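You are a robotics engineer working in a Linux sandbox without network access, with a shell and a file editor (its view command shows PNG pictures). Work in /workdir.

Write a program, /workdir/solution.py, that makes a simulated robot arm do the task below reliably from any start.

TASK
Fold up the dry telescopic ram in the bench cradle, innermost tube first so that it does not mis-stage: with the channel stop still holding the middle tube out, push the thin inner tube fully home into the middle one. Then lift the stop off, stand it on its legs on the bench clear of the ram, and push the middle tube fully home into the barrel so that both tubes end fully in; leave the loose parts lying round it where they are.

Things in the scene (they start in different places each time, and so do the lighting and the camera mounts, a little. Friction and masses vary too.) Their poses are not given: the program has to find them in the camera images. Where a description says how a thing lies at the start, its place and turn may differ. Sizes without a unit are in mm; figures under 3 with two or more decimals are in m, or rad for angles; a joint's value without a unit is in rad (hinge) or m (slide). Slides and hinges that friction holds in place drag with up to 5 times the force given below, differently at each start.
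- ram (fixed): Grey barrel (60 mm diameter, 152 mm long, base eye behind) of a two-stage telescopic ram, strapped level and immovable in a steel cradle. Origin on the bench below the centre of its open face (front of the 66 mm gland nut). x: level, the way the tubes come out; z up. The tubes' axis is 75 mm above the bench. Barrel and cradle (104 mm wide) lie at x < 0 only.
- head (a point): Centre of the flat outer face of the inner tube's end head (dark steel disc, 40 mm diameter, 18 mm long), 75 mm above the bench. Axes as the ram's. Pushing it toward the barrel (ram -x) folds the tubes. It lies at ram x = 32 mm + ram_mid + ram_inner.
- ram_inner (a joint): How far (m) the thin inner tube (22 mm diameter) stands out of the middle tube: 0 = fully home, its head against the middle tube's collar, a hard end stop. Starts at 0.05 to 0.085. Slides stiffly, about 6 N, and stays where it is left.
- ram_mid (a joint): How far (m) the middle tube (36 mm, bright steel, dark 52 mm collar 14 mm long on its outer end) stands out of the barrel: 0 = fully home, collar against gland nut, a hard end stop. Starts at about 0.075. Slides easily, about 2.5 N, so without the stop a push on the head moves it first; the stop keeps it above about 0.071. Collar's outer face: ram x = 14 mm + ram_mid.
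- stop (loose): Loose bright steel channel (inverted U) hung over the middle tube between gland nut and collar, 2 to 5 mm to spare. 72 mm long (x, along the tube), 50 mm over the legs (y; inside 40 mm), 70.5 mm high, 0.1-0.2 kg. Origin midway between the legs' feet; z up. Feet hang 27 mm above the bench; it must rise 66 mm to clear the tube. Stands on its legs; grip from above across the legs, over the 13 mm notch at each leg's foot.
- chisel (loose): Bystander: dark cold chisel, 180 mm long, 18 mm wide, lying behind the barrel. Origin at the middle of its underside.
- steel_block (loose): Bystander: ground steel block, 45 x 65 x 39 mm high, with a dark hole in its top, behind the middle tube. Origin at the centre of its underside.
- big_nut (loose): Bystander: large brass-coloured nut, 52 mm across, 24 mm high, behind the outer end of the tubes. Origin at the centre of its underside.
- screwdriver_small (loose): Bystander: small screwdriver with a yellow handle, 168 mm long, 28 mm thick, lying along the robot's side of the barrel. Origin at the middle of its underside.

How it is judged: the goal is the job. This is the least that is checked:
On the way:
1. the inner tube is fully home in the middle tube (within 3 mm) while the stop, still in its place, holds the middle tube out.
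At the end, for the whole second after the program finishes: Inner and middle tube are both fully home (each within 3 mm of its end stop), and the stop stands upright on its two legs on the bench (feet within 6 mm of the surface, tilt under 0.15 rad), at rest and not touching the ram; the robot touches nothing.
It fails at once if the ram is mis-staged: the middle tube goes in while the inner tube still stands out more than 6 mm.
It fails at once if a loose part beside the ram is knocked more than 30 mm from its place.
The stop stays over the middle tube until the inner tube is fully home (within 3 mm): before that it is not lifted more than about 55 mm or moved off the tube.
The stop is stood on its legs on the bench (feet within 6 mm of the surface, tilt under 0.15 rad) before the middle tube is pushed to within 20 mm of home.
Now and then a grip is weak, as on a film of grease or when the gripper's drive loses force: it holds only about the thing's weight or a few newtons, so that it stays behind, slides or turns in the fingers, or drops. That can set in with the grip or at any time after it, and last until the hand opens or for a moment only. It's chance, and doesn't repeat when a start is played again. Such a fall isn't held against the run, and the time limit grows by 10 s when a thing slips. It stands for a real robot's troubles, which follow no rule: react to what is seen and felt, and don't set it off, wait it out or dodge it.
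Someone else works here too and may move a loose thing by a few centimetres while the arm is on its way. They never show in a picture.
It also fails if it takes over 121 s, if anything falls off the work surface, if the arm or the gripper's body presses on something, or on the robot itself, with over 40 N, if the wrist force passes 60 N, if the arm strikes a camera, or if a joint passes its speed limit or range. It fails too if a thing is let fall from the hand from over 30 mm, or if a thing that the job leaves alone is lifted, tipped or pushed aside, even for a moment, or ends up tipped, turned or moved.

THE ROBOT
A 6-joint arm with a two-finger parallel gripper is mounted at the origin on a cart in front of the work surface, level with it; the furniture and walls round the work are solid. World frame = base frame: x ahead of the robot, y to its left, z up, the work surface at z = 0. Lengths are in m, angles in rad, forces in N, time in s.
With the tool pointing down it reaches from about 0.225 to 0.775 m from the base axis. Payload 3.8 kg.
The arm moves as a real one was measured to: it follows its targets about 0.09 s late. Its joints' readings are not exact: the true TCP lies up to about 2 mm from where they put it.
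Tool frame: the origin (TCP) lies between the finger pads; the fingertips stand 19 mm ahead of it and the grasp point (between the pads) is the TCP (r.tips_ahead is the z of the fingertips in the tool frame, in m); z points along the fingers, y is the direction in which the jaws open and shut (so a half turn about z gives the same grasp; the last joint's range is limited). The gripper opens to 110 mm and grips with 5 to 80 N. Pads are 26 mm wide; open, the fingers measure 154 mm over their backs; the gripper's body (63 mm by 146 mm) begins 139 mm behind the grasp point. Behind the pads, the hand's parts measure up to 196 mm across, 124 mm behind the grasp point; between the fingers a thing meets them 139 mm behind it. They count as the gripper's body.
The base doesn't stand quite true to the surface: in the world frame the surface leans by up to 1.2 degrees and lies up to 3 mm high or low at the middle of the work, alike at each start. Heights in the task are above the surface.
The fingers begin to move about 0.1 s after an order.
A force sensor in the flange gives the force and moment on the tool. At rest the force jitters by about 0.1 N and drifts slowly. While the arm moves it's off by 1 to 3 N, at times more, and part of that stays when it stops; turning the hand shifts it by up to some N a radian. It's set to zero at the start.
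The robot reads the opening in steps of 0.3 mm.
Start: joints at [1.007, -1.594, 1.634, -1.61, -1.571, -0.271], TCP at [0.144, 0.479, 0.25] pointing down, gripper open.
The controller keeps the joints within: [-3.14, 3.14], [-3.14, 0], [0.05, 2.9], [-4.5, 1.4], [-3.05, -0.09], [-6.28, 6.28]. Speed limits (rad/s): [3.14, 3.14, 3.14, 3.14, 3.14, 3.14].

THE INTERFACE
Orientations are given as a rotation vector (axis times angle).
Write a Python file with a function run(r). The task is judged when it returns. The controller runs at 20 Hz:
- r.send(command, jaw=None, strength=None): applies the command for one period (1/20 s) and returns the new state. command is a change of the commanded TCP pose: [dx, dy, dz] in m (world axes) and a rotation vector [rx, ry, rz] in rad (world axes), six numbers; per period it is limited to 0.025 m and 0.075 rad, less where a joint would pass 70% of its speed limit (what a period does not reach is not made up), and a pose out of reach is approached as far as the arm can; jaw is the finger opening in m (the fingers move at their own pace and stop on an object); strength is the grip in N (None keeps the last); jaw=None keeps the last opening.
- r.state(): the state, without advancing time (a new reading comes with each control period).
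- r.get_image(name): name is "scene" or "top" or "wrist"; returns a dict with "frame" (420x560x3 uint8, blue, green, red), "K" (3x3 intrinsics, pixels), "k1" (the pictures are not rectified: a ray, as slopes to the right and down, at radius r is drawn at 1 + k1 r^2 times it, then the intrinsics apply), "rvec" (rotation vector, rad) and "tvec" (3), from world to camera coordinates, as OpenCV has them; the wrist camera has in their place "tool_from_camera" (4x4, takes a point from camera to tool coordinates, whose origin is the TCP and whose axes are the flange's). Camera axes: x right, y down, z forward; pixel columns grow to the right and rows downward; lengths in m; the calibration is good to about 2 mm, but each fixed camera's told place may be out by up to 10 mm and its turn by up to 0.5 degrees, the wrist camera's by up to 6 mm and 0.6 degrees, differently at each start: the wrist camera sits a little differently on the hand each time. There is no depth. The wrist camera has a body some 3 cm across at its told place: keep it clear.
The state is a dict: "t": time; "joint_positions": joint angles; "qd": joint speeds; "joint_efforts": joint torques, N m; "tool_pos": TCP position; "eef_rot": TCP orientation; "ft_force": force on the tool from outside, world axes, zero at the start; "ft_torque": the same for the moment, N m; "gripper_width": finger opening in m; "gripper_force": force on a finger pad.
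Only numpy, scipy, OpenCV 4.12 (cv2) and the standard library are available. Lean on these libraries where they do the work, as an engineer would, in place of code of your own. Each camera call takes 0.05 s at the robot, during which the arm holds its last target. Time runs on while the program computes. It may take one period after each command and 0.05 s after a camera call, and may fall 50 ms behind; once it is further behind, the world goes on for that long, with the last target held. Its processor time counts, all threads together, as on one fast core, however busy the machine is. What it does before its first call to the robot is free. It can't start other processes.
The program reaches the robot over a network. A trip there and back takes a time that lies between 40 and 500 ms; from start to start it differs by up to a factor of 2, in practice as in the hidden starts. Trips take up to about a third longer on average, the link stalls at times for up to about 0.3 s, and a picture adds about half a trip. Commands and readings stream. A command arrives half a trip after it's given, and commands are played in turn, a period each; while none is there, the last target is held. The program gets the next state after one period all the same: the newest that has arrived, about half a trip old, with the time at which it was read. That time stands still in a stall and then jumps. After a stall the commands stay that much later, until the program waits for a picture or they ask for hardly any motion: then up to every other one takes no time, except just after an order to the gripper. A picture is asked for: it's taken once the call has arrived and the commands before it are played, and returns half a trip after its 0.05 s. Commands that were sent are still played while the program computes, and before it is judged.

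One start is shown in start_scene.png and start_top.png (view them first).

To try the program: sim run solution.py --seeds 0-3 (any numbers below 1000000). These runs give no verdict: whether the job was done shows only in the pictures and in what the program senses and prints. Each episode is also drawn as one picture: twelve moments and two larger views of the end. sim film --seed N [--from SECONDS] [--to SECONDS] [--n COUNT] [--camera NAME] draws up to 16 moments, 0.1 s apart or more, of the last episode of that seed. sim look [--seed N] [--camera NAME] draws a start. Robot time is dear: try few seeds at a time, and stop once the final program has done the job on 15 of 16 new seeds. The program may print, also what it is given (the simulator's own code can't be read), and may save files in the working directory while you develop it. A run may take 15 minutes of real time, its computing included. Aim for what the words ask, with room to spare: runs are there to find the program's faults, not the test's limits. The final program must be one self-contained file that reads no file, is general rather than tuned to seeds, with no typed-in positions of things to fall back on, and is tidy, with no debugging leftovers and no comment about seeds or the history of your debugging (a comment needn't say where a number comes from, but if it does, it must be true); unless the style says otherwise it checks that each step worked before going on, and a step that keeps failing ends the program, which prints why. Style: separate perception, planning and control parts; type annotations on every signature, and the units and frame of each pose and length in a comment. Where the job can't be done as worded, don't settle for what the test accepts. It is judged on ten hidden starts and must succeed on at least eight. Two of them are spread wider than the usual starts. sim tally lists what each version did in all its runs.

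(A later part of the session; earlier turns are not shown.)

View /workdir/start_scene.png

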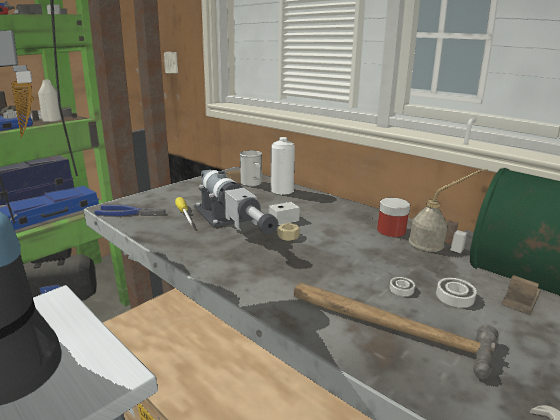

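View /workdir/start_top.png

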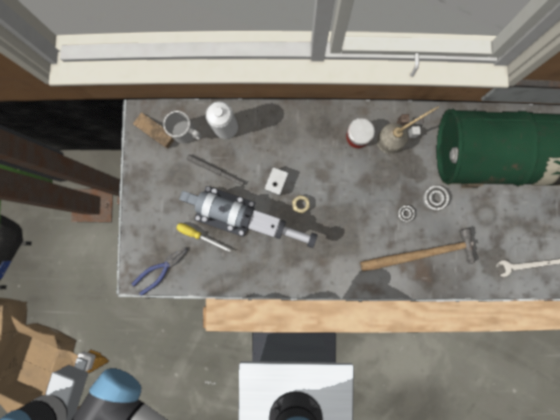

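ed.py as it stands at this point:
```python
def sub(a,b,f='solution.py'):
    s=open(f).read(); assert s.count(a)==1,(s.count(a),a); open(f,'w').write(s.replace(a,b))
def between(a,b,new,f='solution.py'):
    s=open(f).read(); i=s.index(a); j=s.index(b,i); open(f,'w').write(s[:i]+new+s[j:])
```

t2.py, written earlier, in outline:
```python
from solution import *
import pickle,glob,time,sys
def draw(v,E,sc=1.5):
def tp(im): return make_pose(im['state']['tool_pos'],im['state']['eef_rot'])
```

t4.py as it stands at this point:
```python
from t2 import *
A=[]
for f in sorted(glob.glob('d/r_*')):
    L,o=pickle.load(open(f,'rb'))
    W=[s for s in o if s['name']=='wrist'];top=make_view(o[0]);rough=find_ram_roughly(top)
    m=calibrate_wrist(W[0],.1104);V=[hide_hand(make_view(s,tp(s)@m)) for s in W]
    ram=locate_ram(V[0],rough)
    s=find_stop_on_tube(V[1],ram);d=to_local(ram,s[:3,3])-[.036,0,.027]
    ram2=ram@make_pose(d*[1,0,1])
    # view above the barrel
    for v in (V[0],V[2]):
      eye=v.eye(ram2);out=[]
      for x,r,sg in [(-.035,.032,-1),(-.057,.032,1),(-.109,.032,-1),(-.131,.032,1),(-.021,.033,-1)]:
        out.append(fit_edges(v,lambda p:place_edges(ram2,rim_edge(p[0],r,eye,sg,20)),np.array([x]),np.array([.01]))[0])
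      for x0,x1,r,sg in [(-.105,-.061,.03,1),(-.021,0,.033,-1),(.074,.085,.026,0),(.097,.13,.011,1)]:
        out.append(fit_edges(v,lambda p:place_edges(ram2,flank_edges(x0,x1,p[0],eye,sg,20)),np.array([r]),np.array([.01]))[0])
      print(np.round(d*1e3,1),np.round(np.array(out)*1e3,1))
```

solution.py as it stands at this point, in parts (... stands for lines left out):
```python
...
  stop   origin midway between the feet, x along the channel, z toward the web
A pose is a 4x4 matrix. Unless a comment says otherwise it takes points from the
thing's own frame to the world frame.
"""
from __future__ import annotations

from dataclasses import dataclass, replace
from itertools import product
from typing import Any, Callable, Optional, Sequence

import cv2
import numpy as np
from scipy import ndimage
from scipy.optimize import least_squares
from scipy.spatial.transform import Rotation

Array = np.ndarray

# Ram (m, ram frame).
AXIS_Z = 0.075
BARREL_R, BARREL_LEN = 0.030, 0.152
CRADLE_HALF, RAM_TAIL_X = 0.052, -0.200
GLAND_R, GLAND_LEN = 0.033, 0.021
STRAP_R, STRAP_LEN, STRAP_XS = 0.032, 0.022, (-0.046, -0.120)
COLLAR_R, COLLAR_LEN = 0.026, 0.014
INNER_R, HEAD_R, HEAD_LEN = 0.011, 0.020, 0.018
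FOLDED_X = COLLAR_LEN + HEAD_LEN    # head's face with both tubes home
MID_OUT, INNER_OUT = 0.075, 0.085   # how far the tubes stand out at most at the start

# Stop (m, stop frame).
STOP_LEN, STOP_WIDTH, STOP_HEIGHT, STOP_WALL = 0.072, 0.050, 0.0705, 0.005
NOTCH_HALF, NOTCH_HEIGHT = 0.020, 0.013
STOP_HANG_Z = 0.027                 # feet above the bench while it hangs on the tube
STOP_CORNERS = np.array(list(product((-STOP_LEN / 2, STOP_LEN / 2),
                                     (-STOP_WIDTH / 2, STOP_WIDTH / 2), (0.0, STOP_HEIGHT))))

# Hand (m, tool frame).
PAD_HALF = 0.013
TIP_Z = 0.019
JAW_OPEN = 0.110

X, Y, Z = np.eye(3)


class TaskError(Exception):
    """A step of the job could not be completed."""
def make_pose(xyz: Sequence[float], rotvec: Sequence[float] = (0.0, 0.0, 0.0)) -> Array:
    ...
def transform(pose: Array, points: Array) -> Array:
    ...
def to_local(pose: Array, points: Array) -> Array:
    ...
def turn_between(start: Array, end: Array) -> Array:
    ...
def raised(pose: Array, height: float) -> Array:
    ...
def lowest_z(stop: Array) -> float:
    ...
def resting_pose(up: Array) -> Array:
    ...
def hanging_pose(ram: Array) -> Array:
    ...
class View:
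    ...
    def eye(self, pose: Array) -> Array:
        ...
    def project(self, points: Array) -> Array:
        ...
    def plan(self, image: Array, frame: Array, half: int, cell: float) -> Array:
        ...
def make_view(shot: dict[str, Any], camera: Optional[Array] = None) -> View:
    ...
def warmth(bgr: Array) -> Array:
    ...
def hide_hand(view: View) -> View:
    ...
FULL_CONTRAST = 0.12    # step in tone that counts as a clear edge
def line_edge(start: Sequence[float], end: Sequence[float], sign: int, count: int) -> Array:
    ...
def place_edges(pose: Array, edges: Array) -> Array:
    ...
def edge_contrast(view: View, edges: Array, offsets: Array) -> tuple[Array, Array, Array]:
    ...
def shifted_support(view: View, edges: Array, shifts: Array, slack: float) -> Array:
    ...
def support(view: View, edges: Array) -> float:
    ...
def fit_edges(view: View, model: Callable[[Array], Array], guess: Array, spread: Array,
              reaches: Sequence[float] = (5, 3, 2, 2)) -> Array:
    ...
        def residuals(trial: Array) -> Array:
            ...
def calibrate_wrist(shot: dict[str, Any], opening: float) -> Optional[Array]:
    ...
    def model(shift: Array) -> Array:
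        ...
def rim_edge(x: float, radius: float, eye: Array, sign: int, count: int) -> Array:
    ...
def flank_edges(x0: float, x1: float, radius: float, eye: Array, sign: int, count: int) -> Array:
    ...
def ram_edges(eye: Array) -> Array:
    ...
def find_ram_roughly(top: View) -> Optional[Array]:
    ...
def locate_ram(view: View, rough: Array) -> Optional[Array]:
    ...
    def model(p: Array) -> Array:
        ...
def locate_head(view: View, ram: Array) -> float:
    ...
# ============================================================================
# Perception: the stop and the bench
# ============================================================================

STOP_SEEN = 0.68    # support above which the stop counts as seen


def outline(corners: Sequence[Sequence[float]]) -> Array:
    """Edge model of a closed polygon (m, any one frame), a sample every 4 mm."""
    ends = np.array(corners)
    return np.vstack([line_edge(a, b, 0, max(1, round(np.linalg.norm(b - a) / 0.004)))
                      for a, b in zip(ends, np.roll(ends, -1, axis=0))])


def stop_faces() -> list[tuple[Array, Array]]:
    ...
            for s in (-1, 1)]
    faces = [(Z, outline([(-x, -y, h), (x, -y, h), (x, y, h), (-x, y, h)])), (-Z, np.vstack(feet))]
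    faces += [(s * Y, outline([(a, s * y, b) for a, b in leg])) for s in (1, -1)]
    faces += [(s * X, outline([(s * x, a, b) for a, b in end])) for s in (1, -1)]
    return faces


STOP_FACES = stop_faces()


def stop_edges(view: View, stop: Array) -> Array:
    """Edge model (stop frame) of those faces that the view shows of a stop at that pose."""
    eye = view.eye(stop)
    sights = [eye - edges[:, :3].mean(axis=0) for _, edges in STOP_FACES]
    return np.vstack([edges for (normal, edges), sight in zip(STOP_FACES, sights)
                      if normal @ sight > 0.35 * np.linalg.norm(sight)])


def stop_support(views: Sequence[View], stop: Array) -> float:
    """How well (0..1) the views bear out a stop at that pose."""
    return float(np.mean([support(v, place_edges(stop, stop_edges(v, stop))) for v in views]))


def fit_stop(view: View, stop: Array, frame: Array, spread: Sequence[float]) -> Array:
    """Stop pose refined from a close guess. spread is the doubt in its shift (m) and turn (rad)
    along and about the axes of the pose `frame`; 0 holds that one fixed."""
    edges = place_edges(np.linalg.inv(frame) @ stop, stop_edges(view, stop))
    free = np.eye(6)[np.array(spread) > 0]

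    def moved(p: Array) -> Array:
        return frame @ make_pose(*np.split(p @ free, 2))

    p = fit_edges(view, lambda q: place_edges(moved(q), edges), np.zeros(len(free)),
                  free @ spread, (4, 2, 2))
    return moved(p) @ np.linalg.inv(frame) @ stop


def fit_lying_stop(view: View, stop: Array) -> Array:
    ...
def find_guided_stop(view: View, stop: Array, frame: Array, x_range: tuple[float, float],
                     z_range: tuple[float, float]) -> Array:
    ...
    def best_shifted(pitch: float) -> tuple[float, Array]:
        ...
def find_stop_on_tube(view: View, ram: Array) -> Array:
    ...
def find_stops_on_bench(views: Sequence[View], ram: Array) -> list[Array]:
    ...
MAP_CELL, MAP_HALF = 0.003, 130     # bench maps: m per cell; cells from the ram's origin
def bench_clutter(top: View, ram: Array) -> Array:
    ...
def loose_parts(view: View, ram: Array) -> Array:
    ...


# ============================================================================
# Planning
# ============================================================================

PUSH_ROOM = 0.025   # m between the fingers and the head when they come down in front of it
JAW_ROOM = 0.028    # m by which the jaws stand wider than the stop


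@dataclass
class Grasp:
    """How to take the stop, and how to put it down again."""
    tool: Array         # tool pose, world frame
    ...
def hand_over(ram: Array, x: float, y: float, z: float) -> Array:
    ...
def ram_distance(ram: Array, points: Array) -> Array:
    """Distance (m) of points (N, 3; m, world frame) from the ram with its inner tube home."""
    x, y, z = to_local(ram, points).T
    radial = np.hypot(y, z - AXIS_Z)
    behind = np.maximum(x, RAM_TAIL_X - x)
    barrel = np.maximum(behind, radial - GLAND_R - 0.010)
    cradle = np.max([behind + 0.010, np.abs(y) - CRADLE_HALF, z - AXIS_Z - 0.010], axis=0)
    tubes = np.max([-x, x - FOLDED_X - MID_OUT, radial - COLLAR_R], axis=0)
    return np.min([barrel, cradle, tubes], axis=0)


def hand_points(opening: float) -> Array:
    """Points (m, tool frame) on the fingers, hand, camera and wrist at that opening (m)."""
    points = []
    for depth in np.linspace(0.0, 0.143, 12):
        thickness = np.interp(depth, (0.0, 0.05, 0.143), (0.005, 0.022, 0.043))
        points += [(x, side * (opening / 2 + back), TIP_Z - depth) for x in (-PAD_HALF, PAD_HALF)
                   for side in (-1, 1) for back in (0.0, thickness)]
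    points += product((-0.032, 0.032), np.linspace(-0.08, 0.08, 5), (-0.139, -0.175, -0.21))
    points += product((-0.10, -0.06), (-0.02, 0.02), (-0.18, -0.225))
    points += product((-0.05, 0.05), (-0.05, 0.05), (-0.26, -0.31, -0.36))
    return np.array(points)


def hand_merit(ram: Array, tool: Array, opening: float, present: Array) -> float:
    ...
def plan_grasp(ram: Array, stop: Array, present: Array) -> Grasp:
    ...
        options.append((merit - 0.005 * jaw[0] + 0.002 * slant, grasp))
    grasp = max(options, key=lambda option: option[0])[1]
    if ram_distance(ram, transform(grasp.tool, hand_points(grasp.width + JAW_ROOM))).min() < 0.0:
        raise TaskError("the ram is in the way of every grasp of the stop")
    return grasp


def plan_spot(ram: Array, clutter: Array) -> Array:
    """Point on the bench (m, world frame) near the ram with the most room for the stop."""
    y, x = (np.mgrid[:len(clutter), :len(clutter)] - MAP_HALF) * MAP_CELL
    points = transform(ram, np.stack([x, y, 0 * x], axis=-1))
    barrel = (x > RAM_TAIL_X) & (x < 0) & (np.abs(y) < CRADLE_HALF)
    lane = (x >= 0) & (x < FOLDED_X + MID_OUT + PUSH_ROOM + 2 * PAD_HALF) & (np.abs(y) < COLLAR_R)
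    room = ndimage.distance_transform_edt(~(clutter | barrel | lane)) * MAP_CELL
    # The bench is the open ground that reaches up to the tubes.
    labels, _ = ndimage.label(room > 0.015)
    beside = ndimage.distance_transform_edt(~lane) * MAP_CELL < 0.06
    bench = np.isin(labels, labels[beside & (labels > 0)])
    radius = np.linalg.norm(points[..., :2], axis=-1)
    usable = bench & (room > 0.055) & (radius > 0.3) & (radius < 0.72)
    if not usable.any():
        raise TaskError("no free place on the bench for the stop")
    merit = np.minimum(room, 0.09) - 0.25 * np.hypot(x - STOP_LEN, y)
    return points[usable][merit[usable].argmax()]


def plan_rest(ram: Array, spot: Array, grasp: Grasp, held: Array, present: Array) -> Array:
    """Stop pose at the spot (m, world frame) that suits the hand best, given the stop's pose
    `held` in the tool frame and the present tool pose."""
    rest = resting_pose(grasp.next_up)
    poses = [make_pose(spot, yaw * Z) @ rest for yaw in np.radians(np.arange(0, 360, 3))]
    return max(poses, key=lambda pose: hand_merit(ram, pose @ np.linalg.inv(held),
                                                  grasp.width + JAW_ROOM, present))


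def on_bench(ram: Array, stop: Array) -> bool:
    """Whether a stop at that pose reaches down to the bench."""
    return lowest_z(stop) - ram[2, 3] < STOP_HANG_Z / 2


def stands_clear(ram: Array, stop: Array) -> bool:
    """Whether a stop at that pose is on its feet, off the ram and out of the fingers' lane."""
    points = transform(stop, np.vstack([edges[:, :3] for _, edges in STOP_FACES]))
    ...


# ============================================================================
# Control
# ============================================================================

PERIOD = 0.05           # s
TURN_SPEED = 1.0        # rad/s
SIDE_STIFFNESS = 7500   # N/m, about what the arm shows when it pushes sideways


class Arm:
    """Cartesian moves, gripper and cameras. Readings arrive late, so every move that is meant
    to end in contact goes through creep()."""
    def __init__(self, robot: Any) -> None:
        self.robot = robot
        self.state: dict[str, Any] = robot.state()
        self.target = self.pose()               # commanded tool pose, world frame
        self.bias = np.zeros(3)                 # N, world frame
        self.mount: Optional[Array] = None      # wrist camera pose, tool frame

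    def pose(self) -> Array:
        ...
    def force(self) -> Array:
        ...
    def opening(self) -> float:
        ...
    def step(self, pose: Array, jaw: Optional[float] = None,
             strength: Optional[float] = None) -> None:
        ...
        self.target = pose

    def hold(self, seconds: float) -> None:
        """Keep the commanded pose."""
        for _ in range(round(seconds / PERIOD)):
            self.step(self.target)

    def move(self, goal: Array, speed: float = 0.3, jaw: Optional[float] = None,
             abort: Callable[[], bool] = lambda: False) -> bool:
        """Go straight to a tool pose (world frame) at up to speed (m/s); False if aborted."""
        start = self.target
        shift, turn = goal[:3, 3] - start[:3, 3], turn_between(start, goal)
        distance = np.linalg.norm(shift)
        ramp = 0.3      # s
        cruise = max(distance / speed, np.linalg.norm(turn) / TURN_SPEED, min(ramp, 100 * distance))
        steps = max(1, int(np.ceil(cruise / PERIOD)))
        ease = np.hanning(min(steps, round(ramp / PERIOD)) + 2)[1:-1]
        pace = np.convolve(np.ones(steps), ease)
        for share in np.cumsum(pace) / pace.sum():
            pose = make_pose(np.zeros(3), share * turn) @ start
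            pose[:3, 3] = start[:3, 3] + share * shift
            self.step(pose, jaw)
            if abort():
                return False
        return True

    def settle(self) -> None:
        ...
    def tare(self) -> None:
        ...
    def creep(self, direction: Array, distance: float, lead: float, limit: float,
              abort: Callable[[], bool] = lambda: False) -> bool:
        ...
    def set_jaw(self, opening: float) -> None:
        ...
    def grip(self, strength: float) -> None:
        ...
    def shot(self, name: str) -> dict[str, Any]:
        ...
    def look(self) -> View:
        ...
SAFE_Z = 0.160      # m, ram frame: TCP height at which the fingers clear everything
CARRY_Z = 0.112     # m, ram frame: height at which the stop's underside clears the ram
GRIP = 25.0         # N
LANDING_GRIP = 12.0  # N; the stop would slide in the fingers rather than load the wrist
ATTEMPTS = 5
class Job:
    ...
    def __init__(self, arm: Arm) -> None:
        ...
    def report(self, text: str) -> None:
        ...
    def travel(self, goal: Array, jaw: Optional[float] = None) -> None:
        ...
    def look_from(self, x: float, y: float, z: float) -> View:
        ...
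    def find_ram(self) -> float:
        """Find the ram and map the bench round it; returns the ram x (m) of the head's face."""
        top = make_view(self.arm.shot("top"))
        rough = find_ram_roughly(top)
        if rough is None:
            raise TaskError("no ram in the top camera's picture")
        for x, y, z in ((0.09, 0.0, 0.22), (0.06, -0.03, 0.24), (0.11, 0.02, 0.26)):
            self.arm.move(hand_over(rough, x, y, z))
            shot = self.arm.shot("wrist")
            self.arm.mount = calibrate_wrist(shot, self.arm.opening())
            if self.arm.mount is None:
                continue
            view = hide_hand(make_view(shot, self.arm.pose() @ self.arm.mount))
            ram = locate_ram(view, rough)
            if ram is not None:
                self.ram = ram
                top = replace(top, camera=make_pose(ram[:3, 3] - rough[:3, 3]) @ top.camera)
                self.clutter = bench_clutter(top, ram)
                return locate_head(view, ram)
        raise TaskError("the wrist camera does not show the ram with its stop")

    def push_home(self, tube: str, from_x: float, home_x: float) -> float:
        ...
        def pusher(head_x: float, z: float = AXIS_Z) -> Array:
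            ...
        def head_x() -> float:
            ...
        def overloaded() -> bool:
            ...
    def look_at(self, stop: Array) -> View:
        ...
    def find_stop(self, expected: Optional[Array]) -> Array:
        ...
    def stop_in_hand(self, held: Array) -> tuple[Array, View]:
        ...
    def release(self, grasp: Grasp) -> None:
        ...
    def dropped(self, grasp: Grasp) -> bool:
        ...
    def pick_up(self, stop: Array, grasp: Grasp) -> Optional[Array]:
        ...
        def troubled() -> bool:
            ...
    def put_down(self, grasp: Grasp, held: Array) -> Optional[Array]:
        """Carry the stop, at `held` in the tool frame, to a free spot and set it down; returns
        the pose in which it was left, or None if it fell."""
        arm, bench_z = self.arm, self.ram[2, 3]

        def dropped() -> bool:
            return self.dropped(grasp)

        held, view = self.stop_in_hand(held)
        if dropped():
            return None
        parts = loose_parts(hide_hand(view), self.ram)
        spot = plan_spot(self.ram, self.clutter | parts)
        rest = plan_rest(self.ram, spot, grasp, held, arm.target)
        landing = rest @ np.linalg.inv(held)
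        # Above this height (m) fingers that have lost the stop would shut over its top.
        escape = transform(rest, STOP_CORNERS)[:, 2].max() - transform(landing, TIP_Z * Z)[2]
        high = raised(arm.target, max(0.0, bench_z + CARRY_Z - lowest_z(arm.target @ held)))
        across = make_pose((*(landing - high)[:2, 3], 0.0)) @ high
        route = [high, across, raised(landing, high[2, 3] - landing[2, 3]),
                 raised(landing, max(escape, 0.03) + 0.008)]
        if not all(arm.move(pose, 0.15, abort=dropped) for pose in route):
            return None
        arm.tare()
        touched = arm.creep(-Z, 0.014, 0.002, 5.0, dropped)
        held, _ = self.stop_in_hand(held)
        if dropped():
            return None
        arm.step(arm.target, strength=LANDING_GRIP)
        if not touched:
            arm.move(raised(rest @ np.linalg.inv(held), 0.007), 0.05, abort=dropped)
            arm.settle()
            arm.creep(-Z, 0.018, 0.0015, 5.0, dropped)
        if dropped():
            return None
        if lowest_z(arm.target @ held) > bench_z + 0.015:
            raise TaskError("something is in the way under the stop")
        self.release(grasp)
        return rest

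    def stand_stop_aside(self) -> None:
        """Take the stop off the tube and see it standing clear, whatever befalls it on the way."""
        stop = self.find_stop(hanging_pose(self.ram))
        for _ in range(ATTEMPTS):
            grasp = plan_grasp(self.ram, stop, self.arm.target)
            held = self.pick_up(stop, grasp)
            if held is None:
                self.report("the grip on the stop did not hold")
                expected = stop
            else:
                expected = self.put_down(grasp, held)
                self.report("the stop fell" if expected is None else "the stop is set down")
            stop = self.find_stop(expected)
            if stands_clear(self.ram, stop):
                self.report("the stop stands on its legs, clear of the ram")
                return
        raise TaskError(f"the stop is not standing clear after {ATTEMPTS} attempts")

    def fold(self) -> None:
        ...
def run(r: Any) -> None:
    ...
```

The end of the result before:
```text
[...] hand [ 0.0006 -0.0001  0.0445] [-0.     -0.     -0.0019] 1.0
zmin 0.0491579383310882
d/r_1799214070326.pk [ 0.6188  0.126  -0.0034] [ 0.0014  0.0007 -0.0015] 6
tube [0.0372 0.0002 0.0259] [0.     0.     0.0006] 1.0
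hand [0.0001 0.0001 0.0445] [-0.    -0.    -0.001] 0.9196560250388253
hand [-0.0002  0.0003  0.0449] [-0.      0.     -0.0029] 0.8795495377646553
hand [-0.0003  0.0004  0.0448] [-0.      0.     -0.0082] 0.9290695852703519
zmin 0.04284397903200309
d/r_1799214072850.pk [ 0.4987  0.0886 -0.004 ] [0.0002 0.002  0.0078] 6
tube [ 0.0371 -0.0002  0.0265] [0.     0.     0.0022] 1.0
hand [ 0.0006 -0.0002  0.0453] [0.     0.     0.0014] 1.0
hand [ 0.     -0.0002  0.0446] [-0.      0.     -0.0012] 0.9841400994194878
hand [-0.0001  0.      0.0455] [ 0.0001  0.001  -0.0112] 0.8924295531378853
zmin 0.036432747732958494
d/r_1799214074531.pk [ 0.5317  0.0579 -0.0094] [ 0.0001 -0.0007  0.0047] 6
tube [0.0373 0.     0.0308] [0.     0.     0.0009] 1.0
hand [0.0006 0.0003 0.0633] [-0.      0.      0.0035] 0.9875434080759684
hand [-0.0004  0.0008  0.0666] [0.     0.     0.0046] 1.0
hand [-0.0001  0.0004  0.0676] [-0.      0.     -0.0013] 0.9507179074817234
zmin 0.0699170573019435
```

```bash
cd /workdir; python3 - <<'E'
from ed import *
sub("GLAND_R, GLAND_LEN = 0.033, 0.021","GLAND_R, GLAND_LEN = 0.033, 0.022")
sub("0.032, 0.022, (-0.046, -0.120)","0.032, 0.020, (-0.046, -0.120)")
sub("((0.09, 0.0, 0.22), (0.06, -0.03, 0.24), (0.11, 0.02, 0.26))","((0.05, 0.0, 0.22), (0.08, -0.03, 0.24), (0.11, 0.02, 0.26))")
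sub('''        stop = self.find_stop(hanging_pose(self.ram))
''','''        stop = self.find_stop(hanging_pose(self.ram))
        # The stop's sharp outline gives the height better than the ram's round parts do.
        error = lowest_z(stop) - lowest_z(hanging_pose(self.ram))
        if abs(error) < 0.008:
            self.ram = raised(self.ram, error)
''')
E
cat > t4.py <<'E'
from t2 import *
o=pickle.load(open(sorted(glob.glob('d/p1*'))[0],'rb'))
W=[s for s in o if s['name']=='wrist'];top=make_view(o[0]);rough=find_ram_roughly(top)
m=calibrate_wrist(W[0],.1104);V=[hide_hand(make_view(s,tp(s)@m)) for s in W]
for v in V[:2]:
  ram=locate_ram(v,rough);s=find_stop_on_tube(v,ram);print(ram[:3,3],to_local(ram,s[:3,3]))
  for dz in (-.006,-.004,-.002):
    r2=ram.copy();r2[2,3]=dz;eye=v.eye(r2)
    print(dz,[round(1e3*fit_edges(v,lambda p:place_edges(r2,rim_edge(p[0],r,eye,sg,20)),np.array([x]),np.array([.01]))[0],1) for x,r,sg in [(-.035,.032,-1),(-.057,.032,1),(-.109,.032,-1),(-.131,.032,1),(-.021,.033,-1)]])
E
python3 t4.py
```

```text
[ 0.5674  0.0064 -0.0038] [ 0.0375 -0.0001  0.0273]
-0.006 [np.float64(-34.7), np.float64(-55.5), np.float64(-109.9), np.float64(-130.6), np.float64(-22.0)]
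-0.004 [np.float64(-35.2), np.float64(-55.8), np.float64(-109.9), np.float64(-130.4), np.float64(-22.3)]
-0.002 [np.float64(-35.5), np.float64(-56.2), np.float64(-109.7), np.float64(-130.3), np.float64(-22.8)]
[ 0.568   0.0063 -0.0039] [0.0392 0.0007 0.0251]
-0.006 [np.float64(-34.6), np.float64(-55.2), np.float64(-110.1), np.float64(-130.8), np.float64(-21.8)]
-0.004 [np.float64(-35.0), np.float64(-55.5), np.float64(-110.0), np.float64(-130.5), np.float64(-22.4)]
-0.002 [np.float64(-35.5), np.float64(-55.8), np.float64(-109.9), np.float64(-130.2), np.float64(-23.0)]
```

```bash
cd /workdir; cat > drop.py <<'E'

_run0 = run
def run(r):
    class D:
        def __init__(s): s.p=np.array(r.state()['tool_pos']); s.g=None; s.n=None; s.tips_ahead=r.tips_ahead
        def state(s): return r.state()
        def get_image(s,n): return r.get_image(n)
        def send(s,c,jaw=None,strength=None):
            s.p=s.p+np.array(c[:3])
            if strength is not None and s.n is None and strength>20: s.g=s.p.copy()
            if s.g is not None and s.n is None and s.p[2]-s.g[2]>DZ and np.linalg.norm((s.p-s.g)[:2])>=DL: s.n=0; print('DROP',r.state()['t'])
            if s.n is not None and s.n<5:
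                jaw=0.058 if s.n<4 else 0.0; s.n+=1
            return r.send(c,jaw=jaw,strength=strength)
    _run0(D())
E
t(){ (cat solution.py; echo "DZ,DL=$2,$3"; cat drop.py rec.py) > dev_$1.py; sim run dev_$1.py --seeds $1; }
t 8 0.06 0.003; t 9 0.06 0.025
```

```text
seed 8: ran (35.35 s, 2.94 s of it while the program computed)
  peaks (forces smoothed over 0.04 s; joint_speed as a share of its limit): {'wrist_N': 27.39, 'joint_speed': 0.27}
  printed:
     16.1 s  inner tube home: drag 13 N, end stop -1.9 mm from where it was expected
    DROP 25.5917
     26.4 s  the stop fell
    Stopped: the ram is in the way of every grasp of the stop
    d/r_1799214198503.pk
seed 8 drawn, picture: /workdir/pics/film_10_8.png
1 run
seed 9: stopped at 57.38 s: the arm or the gripper's body pressed on something with over 40 N (arm wrist2 on window_c7) (57.38 s, 3.37 s of it while the program computed)
  peaks (forces smoothed over 0.04 s; joint_speed as a share of its limit): {'wrist_N': 24.54, 'joint_speed': 0.44}
  printed:
     17.2 s  inner tube home: drag 13 N, end stop -0.8 mm from where it was expected
    DROP 27.2667
     28.2 s  the stop fell
    d/r_1799214250240.pk
seed 9 drawn, picture: /workdir/pics/film_11_9.png
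1 run
```

```bash
cd /workdir; cat > sh.py <<'E'
import pickle,sys,cv2,numpy as np
I=[]
for f in sys.argv[2:]:
    L,o=pickle.load(open(f,'rb'));W=[s for s in o if s['name']=='wrist'][int(sys.argv[1]):]
    for s in W:
        im=s['frame'].copy();cv2.putText(im,'%.1f'%s['state']['t'],(5,20),0,.7,(0,0,255),2);I.append(im)
    while len(I)%3:I.append(I[0]*0)
cv2.imwrite('m.png',np.vstack([np.hstack(I[i:i+3]) for i in range(0,len(I),3)]))
E
python3 sh.py 4 d/r_1799214198503.pk d/r_1799214250240.pk
```

View /workdir/m.png

View /workdir/pics/film_11_9.png

View /workdir/pics/film_10_8.png

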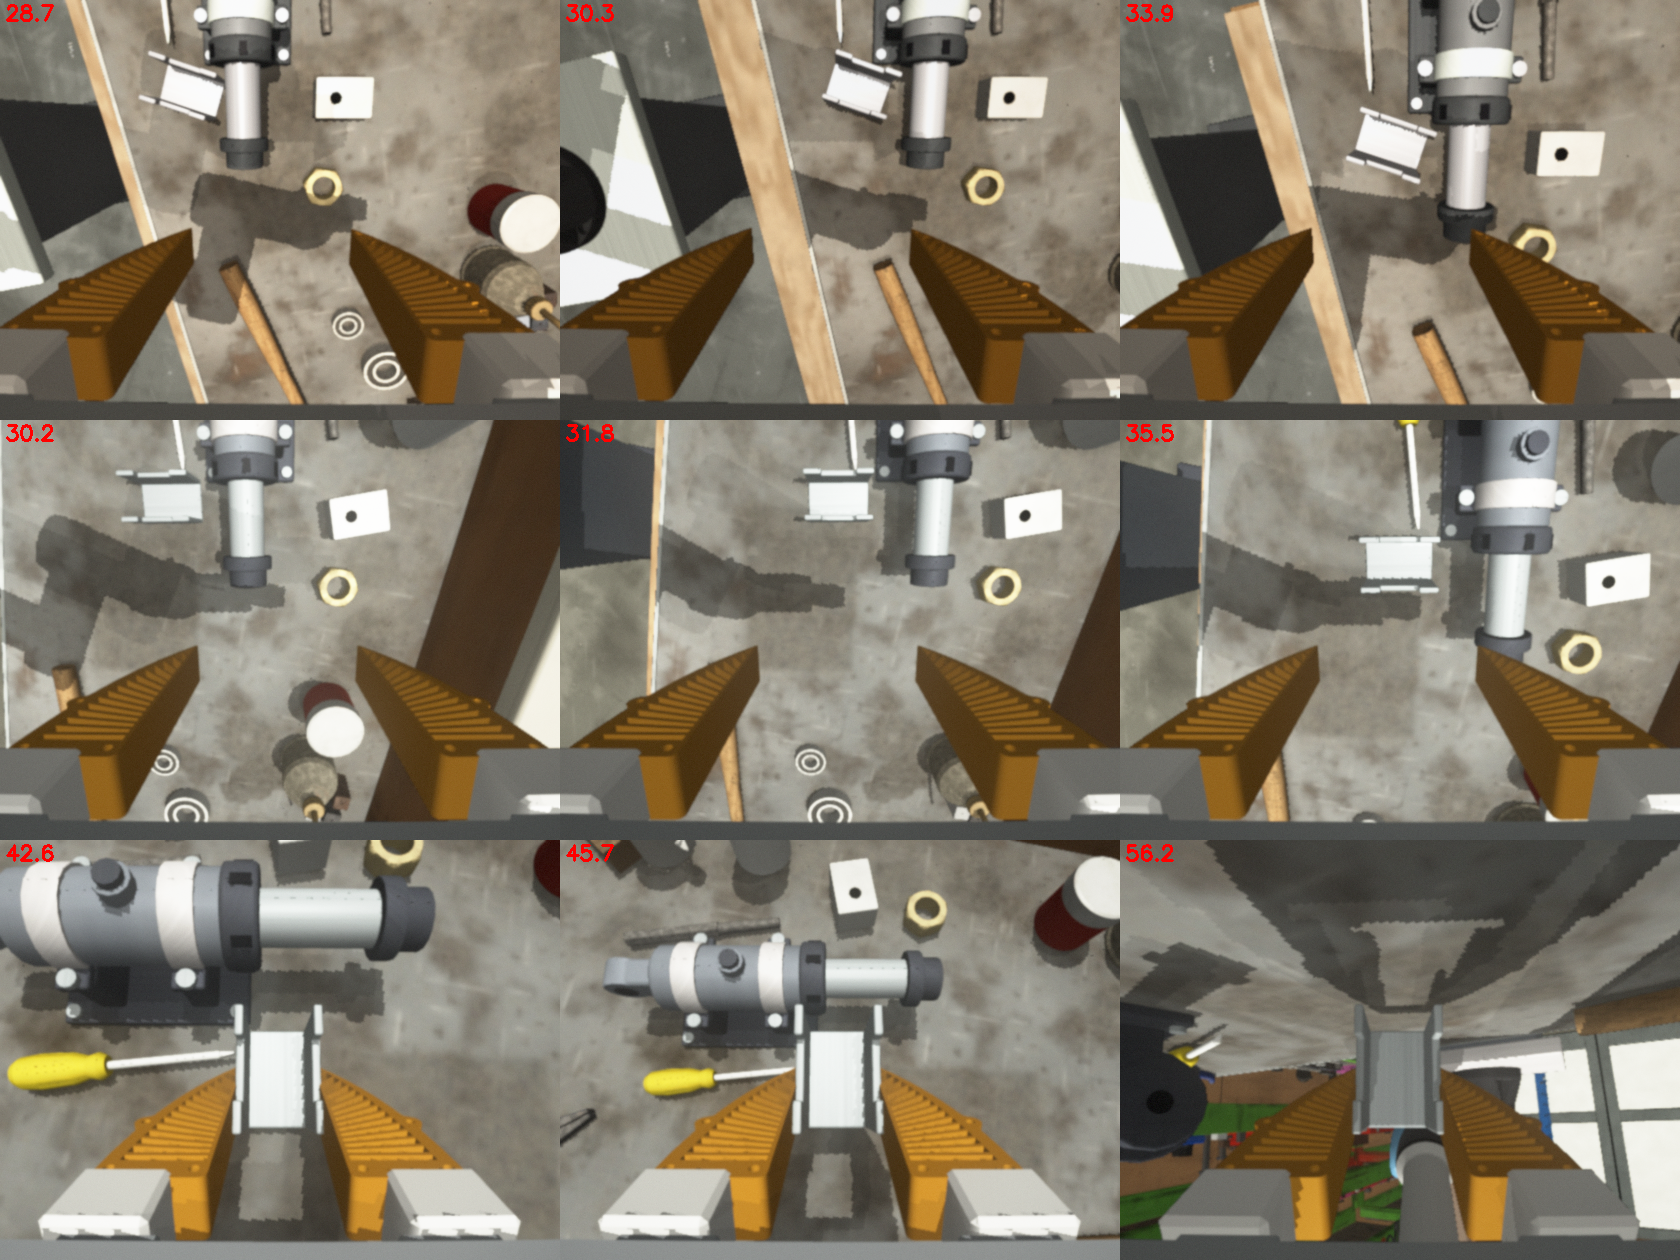

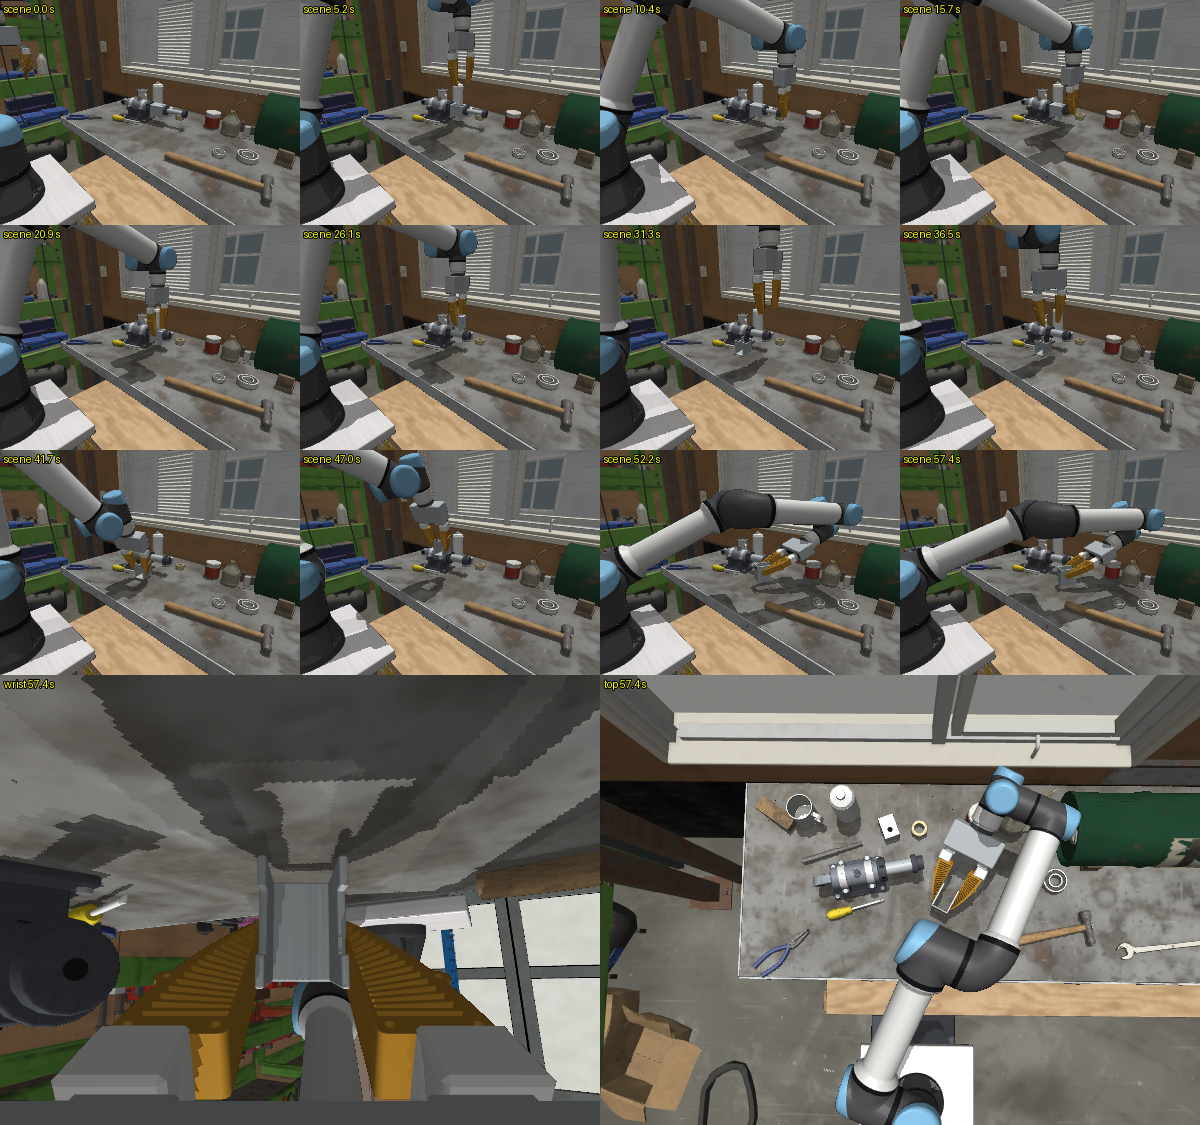

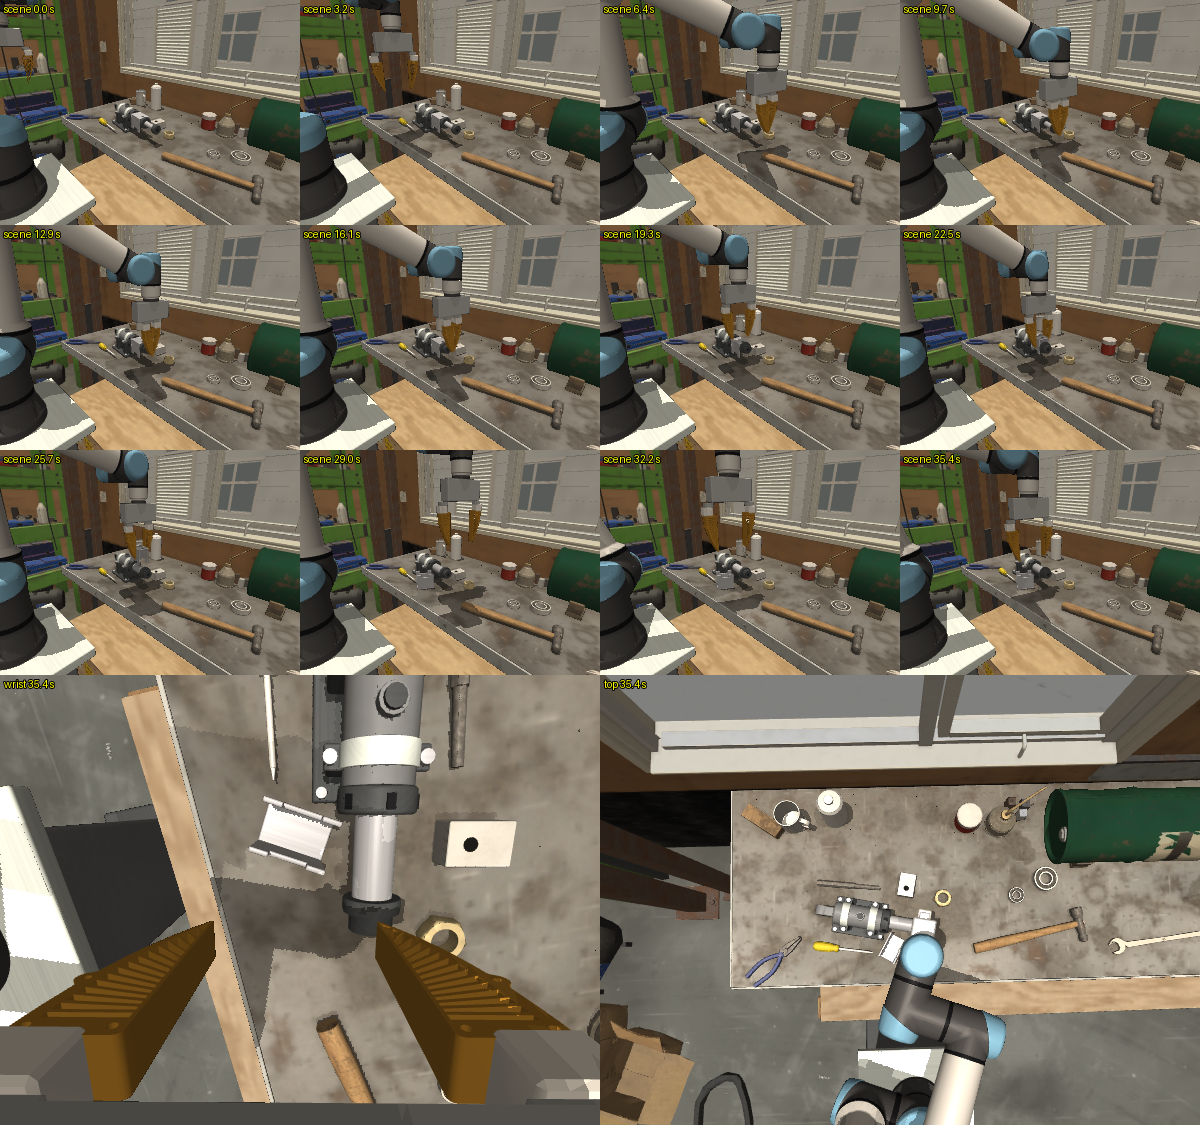

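```bash
cd /workdir; python3 - <<'E'
from ed import *
between('def hand_points(','def plan_spot(','''@lru_cache
def hand_points(opening: float) -> Array:
    """Points (m, tool frame) on the fingers, hand, camera and wrist at that opening (m)."""
    points = []
    for depth in np.linspace(0.0, 0.143, 12):
        thickness = np.interp(depth, (0.0, 0.05, 0.143), (0.005, 0.022, 0.043))
        points += [(x, side * (opening / 2 + back), TIP_Z - depth) for x in (-PAD_HALF, PAD_HALF)
                   for side in (-1, 1) for back in (0.0, thickness)]
    points += product((-0.032, 0.032), np.linspace(-0.08, 0.08, 5), (-0.139, -0.175, -0.21))
    points += product((-0.10, -0.06), (-0.02, 0.02), (-0.18, -0.225))
    points += product((-0.05, 0.05), (-0.05, 0.05), (-0.26, -0.31, -0.36))
    return np.array(points)


def hand_room(ram: Array, tool: Array, width: float) -> float:
    """Room (m, up to 0.01) that the hand has at a tool pose and on its way in, open for a grasp
    of that width (m). It is less if a leaning wrist comes near the robot's base, or reaches out
    toward the tall things and the wall behind the work."""
    points = transform(tool, hand_points(width + JAW_ROOM))
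    path = np.vstack([points - back * tool[:3, 2] for back in (0.0, 0.03, 0.06)])
    tcp, wrist = np.linalg.norm(transform(tool, [0 * Z, WRIST_Z * Z])[:, :2], axis=1)
    astray = max(0.0, min(tcp, 0.32) - wrist, wrist - max(tcp, 0.58))
    return min(ram_distance(ram, path).min(), points[:, 2].min() - ram[2, 3], 0.01) - 0.2 * astray


def grasp_options(stop: Array) -> list[Grasp]:
    """Ways to take a stop at that pose. One that has fallen over may be taken at a slant, so
    that a quarter turn of the hand brings it on its feet, or one face nearer to that."""
    up = max((normal for normal, _ in STOP_FACES), key=lambda normal: stop[2, :3] @ normal)
    # Each way: jaw axis, grasp point (m), axes that a quarter turn may bring up; stop frame.
    if up[2] > 0:
        ways = [(Y, 0.045 * Z, []), (X, 0.060 * Z, [])]
    elif up[2] < 0:
        ways = [(Y, 0.030 * Z + side * 0.012 * X, [side * X]) for side in (-1, 1)]
    elif up[0]:
        ways = [(Y, 0.045 * Z + 0.010 * up, [Z])]
    else:
        ways = [(X, 0.061 * Z + 0.016 * up, [Z])]
    grasps = []
    for jaw, point, next_ups in ways:
        for next_up, flip in product([up, *next_ups], (1, -1)):
            approach = -(up + next_up) / np.linalg.norm(up + next_up)
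            local = make_pose(point)
            local[:3, :3] = np.c_[np.cross(flip * jaw, approach), flip * jaw, approach]
            grasps.append(Grasp(stop @ local, STOP_LEN if jaw[0] else STOP_WIDTH, next_up,
                                turns=bool(next_up @ up < 0.5)))
    return grasps


def plan_grasp(ram: Array, stop: Array, present: Array) -> Grasp:
    """Best grasp of the stop from the present tool pose: one that rights it if there is room,
    across the legs if possible, and with the least turn of the hand."""
    options = [(hand_room(ram, grasp.tool, grasp.width), grasp) for grasp in grasp_options(stop)]
    merits = [room + 0.008 * grasp.turns - 0.004 * (grasp.width > STOP_WIDTH)
              - 0.0005 * np.linalg.norm(turn_between(present, grasp.tool)) for room, grasp in options]
    room, grasp = options[int(np.argmax(merits))]
    if room < -0.002:
        raise TaskError("there is no room for any grasp of the stop")
    return grasp


''')
between('''    rest = resting_pose(grasp.next_up)''','def on_bench','''    rest = resting_pose(grasp.next_up)

    def merit(pose: Array) -> float:
        tool = pose @ np.linalg.inv(held)
        next_room = max((hand_room(ram, option.tool, option.width)
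                         for option in grasp_options(pose) if option.turns), default=0.0)
        return (2.0 * hand_room(ram, tool, grasp.width) + next_room
                - 0.001 * np.linalg.norm(turn_between(present, tool)))

    return max((make_pose(spot, yaw * Z) @ rest for yaw in np.radians(np.arange(0, 360, 6))),
               key=merit)


''')
sub('''    `held` in the tool frame and the present tool pose."""''','''    `held` in the tool frame and the present tool pose. A stop that will not yet be on its feet
    is laid so that there is room to turn it further."""''')
sub("put down\n","put down\n    turns: bool         # whether that is another axis than now\n")
sub("from itertools","from functools import lru_cache\nfrom itertools")
sub("TIP_Z = 0.019\n","TIP_Z, WRIST_Z = 0.019, -0.31\n")
between('''        start = self.target
        shift, turn =''','''            self.step(pose, jaw)''','''        start, attitude = self.target[:3, 3], self.attitude(self.target)
        shift, turn = goal[:3, 3] - start, self.attitude(goal) - attitude
        distance, angle = np.linalg.norm(shift), np.linalg.norm(turn[:2]) + abs(turn[2])
        ramp = 0.3      # s
        cruise = max(distance / speed, angle / TURN_SPEED, min(ramp, 100 * distance))
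        steps = max(1, int(np.ceil(cruise / PERIOD)))
        ease = np.hanning(min(steps, round(ramp / PERIOD)) + 2)[1:-1]
        pace = np.convolve(np.ones(steps), ease)
        for share in np.cumsum(pace) / pace.sum():
            tilt_x, tilt_y, twist = attitude + share * turn
            pose = (make_pose(start + share * shift, (tilt_x, tilt_y, 0.0))
                    @ make_pose(np.zeros(3), twist * Z) @ self.neutral)
''')
sub('''    def move(self''','''    def attitude(self, pose: Array) -> Array:
        """A tool pose's tilt about world x and y, and its twist about z, from neutral (rad).
        Moving evenly in these keeps the hand near upright and its last joint in range."""
        turn = Rotation.from_rotvec(turn_between(self.neutral, pose))
        twist = 2.0 * np.arctan2(*turn.as_quat(canonical=True)[2:])
        return np.r_[(turn * Rotation.from_rotvec(-twist * Z)).as_rotvec()[:2], twist]

    def move(self''')
sub('''        self.bias = np.zeros(3) ''','''        self.neutral = make_pose(np.zeros(3), self.state["eef_rot"])    # pointing down
        self.bias = np.zeros(3) ''')
sub("TURN_SPEED = 1.0 ","TURN_SPEED = 1.2 ")
sub("max(escape, 0.03) + 0.008)]","max(escape, 0.03) + 0.007)]")
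sub("arm.creep(-Z, 0.014, 0.002, 5.0, dropped)","arm.creep(-Z, 0.012, 0.0022, 5.0, dropped)")
sub("np.linalg.inv(held), 0.007), 0.05","np.linalg.inv(held), 0.006), 0.05")
sub("arm.creep(-Z, 0.018, 0.0015","arm.creep(-Z, 0.014, 0.0016")
E
cat > t5.py <<'E'
from t2 import *
for f in sys.argv[1:]:
    L,o=pickle.load(open(f,'rb'))
    W=[s for s in o if s['name']=='wrist'];top=make_view(o[0]);rough=find_ram_roughly(top)
    m=calibrate_wrist(W[0],.1104);V=[hide_hand(make_view(s,tp(s)@m)) for s in W]
    ram=locate_ram(V[0],rough);top=replace(top,camera=make_pose(ram[:3,3]-rough[:3,3])@top.camera);cl=bench_clutter(top,ram)
    print('tube',to_local(ram,find_stop_on_tube(V[1],ram)[:3,3]))
    P=[find_stop_on_tube(V[4],ram)]+find_stops_on_bench(V[4:6],ram);sc=[stop_support(V[4:6],p) for p in P];print(np.round(sc,2));s=fit_lying_stop(V[6],P[np.argmax(sc)]);print(stop_support([V[6]],s))
    T=tp(W[6]);spot=plan_spot(ram,cl);print(ram[:3,3],spot)
    for i in range(4):
        if stands_clear(ram,s):break
        print([(g.turns,round(hand_room(ram,g.tool,g.width),4)) for g in grasp_options(s)])
        g=plan_grasp(ram,s,T);held=np.linalg.inv(g.tool)@s;t=time.process_time();s=plan_rest(ram,spot,g,held,g.tool);T=s@np.linalg.inv(held)
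        print(g.turns,g.next_up,g.tool[:3,2],T[:3,2],T[:3,0],hand_room(ram,T,g.width),time.process_time()-t);T=hand_over(ram,.1,-.1,.2)
E
python3 t5.py d/r_1799214198503.pk d/r_1799214250240.pk
```

```text
tube [ 0.0366 -0.0005  0.0252]
[0.78 0.66 0.82 0.79 0.79 0.94 0.83 0.88 0.88 0.67 0.7  0.7  0.66 0.86
 0.83 0.85 0.87]
0.9856656852521395
[ 0.5058  0.058  -0.0023] [ 0.4002  0.0323 -0.0023]
[(False, np.float64(-0.0041)), (False, np.float64(-0.0041)), (True, np.float64(-0.0138)), (True, np.float64(-0.0138)), (False, np.float64(-0.0218)), (False, np.float64(-0.0218)), (True, np.float64(-0.0431)), (True, np.float64(-0.0431))]
Traceback (most recent call last):
  File "/workdir/t5.py", line 13, in <module>
    g=plan_grasp(ram,s,T);held=np.linalg.inv(g.tool)@s;t=time.process_time();s=plan_rest(ram,spot,g,held,g.tool);T=s@np.linalg.inv(held)
  File "/workdir/solution.py", line 592, in plan_grasp
    raise TaskError("there is no room for any grasp of the stop")
solution.TaskError: there is no room for any grasp of the stop
```

```bash
cd /workdir; python3 - <<'E'
from ed import *
between('''    behind = np.maximum(x''','@lru_cache','''    straps_x = STRAP_XS[0] + STRAP_LEN / 2 + 0.003
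    parts = [(x, RAM_TAIL_X - x, radial - GLAND_R),                                 # barrel
             (x - straps_x, RAM_TAIL_X - x, radial - GLAND_R - 0.012),              # straps, port
             (x - straps_x, RAM_TAIL_X - x, np.abs(y) - CRADLE_HALF, z - 0.085),    # posts
             (x, RAM_TAIL_X - x, np.abs(y) - CRADLE_HALF, z - 0.015),               # base plate
             (-x, x - FOLDED_X - MID_OUT, radial - COLLAR_R)]                       # tubes
    return np.min([np.max(bounds, axis=0) for bounds in parts], axis=0)


''')
sub("JAW_ROOM = 0.028 ","JAW_ROOM = 0.020 ")
sub("side * 0.012 * X, [side","side * 0.016 * X, [side")
between('''    """How well (0..1) the views bear out a stop''','def fit_stop(','''    """How well (0..1) the views bear out a stop at that pose: its outline and, if they face
    the web, the dark spot near one end of that."""
    scores = []
    for view in views:
        score = support(view, place_edges(stop, stop_edges(view, stop)))
        sight = view.eye(stop) - STOP_HEIGHT * Z
        if sight[2] > 0.6 * np.linalg.norm(sight):
            ends = np.outer((HOLE_X, -HOLE_X), stop[:3, 0])
            score *= 0.65 + 0.35 * shifted_support(view, place_edges(stop, HOLE), ends, 1.5).max()
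        scores.append(score)
    return float(np.mean(scores))


''')
sub("STOP_FACES = stop_faces()\n","""STOP_FACES = stop_faces()
HOLE = outline([(HOLE_R * np.cos(a), HOLE_R * np.sin(a), STOP_HEIGHT)
                for a in np.radians(np.arange(0, 360, 30))], sign=-1)
""")
sub("def outline(corners: Sequence[Sequence[float]]) -> Array:","def outline(corners: Sequence[Sequence[float]], sign: int = 0) -> Array:")
sub("line_edge(a, b, 0, max","line_edge(a, b, sign, max")
sub("STOP_HANG_Z = 0.027 ","HOLE_X, HOLE_R = 0.024, 0.0045      # dark spot on the web\nSTOP_HANG_Z = 0.027 ")
E
cat > t4.py <<'E'
from t2 import *
for f in sorted(glob.glob('d/r_*')):
    L,o=pickle.load(open(f,'rb'))
    W=[s for s in o if s['name']=='wrist'];top=make_view(o[0]);rough=find_ram_roughly(top)
    m=calibrate_wrist(W[0],.1104);V=[hide_hand(make_view(s,tp(s)@m)) for s in W]
    ram=locate_ram(V[0],rough);s=find_stop_on_tube(V[1],ram)
    print(to_local(ram,s[:3,3]),fit_edges(V[1],lambda p:place_edges(s@make_pose((p[0],p[1],0)),HOLE*[p[2],p[2],1,1,1,1,1]),np.array([.024,0,1]),np.array([.01,.01,1])),stop_support([V[1]],s),[round(stop_support([v],find_stop_on_tube(v,ram)),2) for v in V[4:]])
E
python3 t4.py; python3 t5.py d/r_1799214198503.pk d/r_1799214250240.pk
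```

```text
[ 0.0363 -0.0003  0.0255] [0.0245 0.0004 1.0645] 0.9674648483594259 [0.47, 0.45]
[ 0.0364 -0.0004  0.0256] [0.0245 0.0001 0.9308] 1.0 [0.46, 0.63]
[ 0.0364 -0.0005  0.0256] [ 0.0244 -0.0001  0.9856] 0.9716537396113077 [0.42, 0.47]
[0.0364 0.0001 0.0246] [ 0.0245 -0.0003  1.0299] 1.0 [0.53, 0.51]
[ 0.0361 -0.0003  0.0247] [0.0244 0.     0.9401] 1.0 [0.0, 0.0]
[0.0365 0.0001 0.0276] [0.0244 0.0002 1.0003] 1.0 [0.5, 0.5]
[ 0.0366 -0.0005  0.0252] [0.0243 0.0002 0.9591] 1.0 [0.53, 0.49, 0.5]
[ 0.0364 -0.001   0.0229] [0.0249 0.0004 1.0227] 1.0 [0.47, 0.47, 0.46, 0.57, 0.51, 0.35]
tube [ 0.0366 -0.0005  0.0252]
[0.51 0.46 0.57 0.54 0.55 0.94 0.83 0.88 0.88 0.67 0.7  0.7  0.66 0.86
 0.83 0.85 0.87]
0.9856656852521395
[ 0.5058  0.058  -0.0023] [ 0.4002  0.0323 -0.0023]
[(False, np.float64(0.001)), (False, np.float64(0.001)), (True, np.float64(0.0001)), (True, np.float64(0.0001)), (False, np.float64(-0.0104)), (False, np.float64(-0.0104)), (True, np.float64(-0.0387)), (True, np.float64(-0.0387))]
True [-1. -0. -0.] [ 0.6181 -0.3435 -0.7071] [ 0.147   0.6917 -0.7071] [-0.147  -0.6917 -0.7071] 0.01 0.028865903999999887
[(False, 0.01), (False, 0.01), (True, np.float64(-0.0051)), (True, np.float64(-0.0051))]
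False [-1. -0. -0.] [ 0.  0. -1.] [-0.  0. -1.] [ 0.2079 -0.9781 -0.    ] 0.01 0.028612563999999896
[(False, 0.01), (False, 0.01), (True, 0.01), (True, 0.01)]
True [0. 0. 1.] [ 0.147  -0.6917 -0.7071] [ 0.147   0.6917 -0.7071] [-0.147  -0.6917 -0.7071] 0.01 0.018801831000000213
tube [ 0.0364 -0.001   0.0229]
[0.44 0.42 0.53 0.43 0.48 0.84 0.82 0.79 0.79 0.49 0.56 0.57 0.52 0.74
 0.74 0.54 0.75]
0.8911999380379392
[0.6403 0.091  0.    ] [ 0.533  -0.0593  0.    ]
[(False, 0.01), (False, 0.01), (True, np.float64(-0.0676)), (True, np.float64(-0.0676)), (False, 0.01), (False, 0.01), (True, np.float64(0.0093)), (True, np.float64(0.0093))]
True [1. 0. 0.] [ 0.6917  0.1469 -0.7071] [-0.0739 -0.7032 -0.7071] [-0.0739 -0.7032  0.7071] 0.009976838979814886 0.028631702999999398
[(False, 0.01), (False, 0.01), (True, np.float64(0.0091)), (True, np.float64(0.0091))]
True [0. 0. 1.] [ 0.0739  0.7032 -0.7071] [-0.     -0.7071 -0.7071] [-0.     -0.7071  0.7071] 0.01 0.01921229200000063
```

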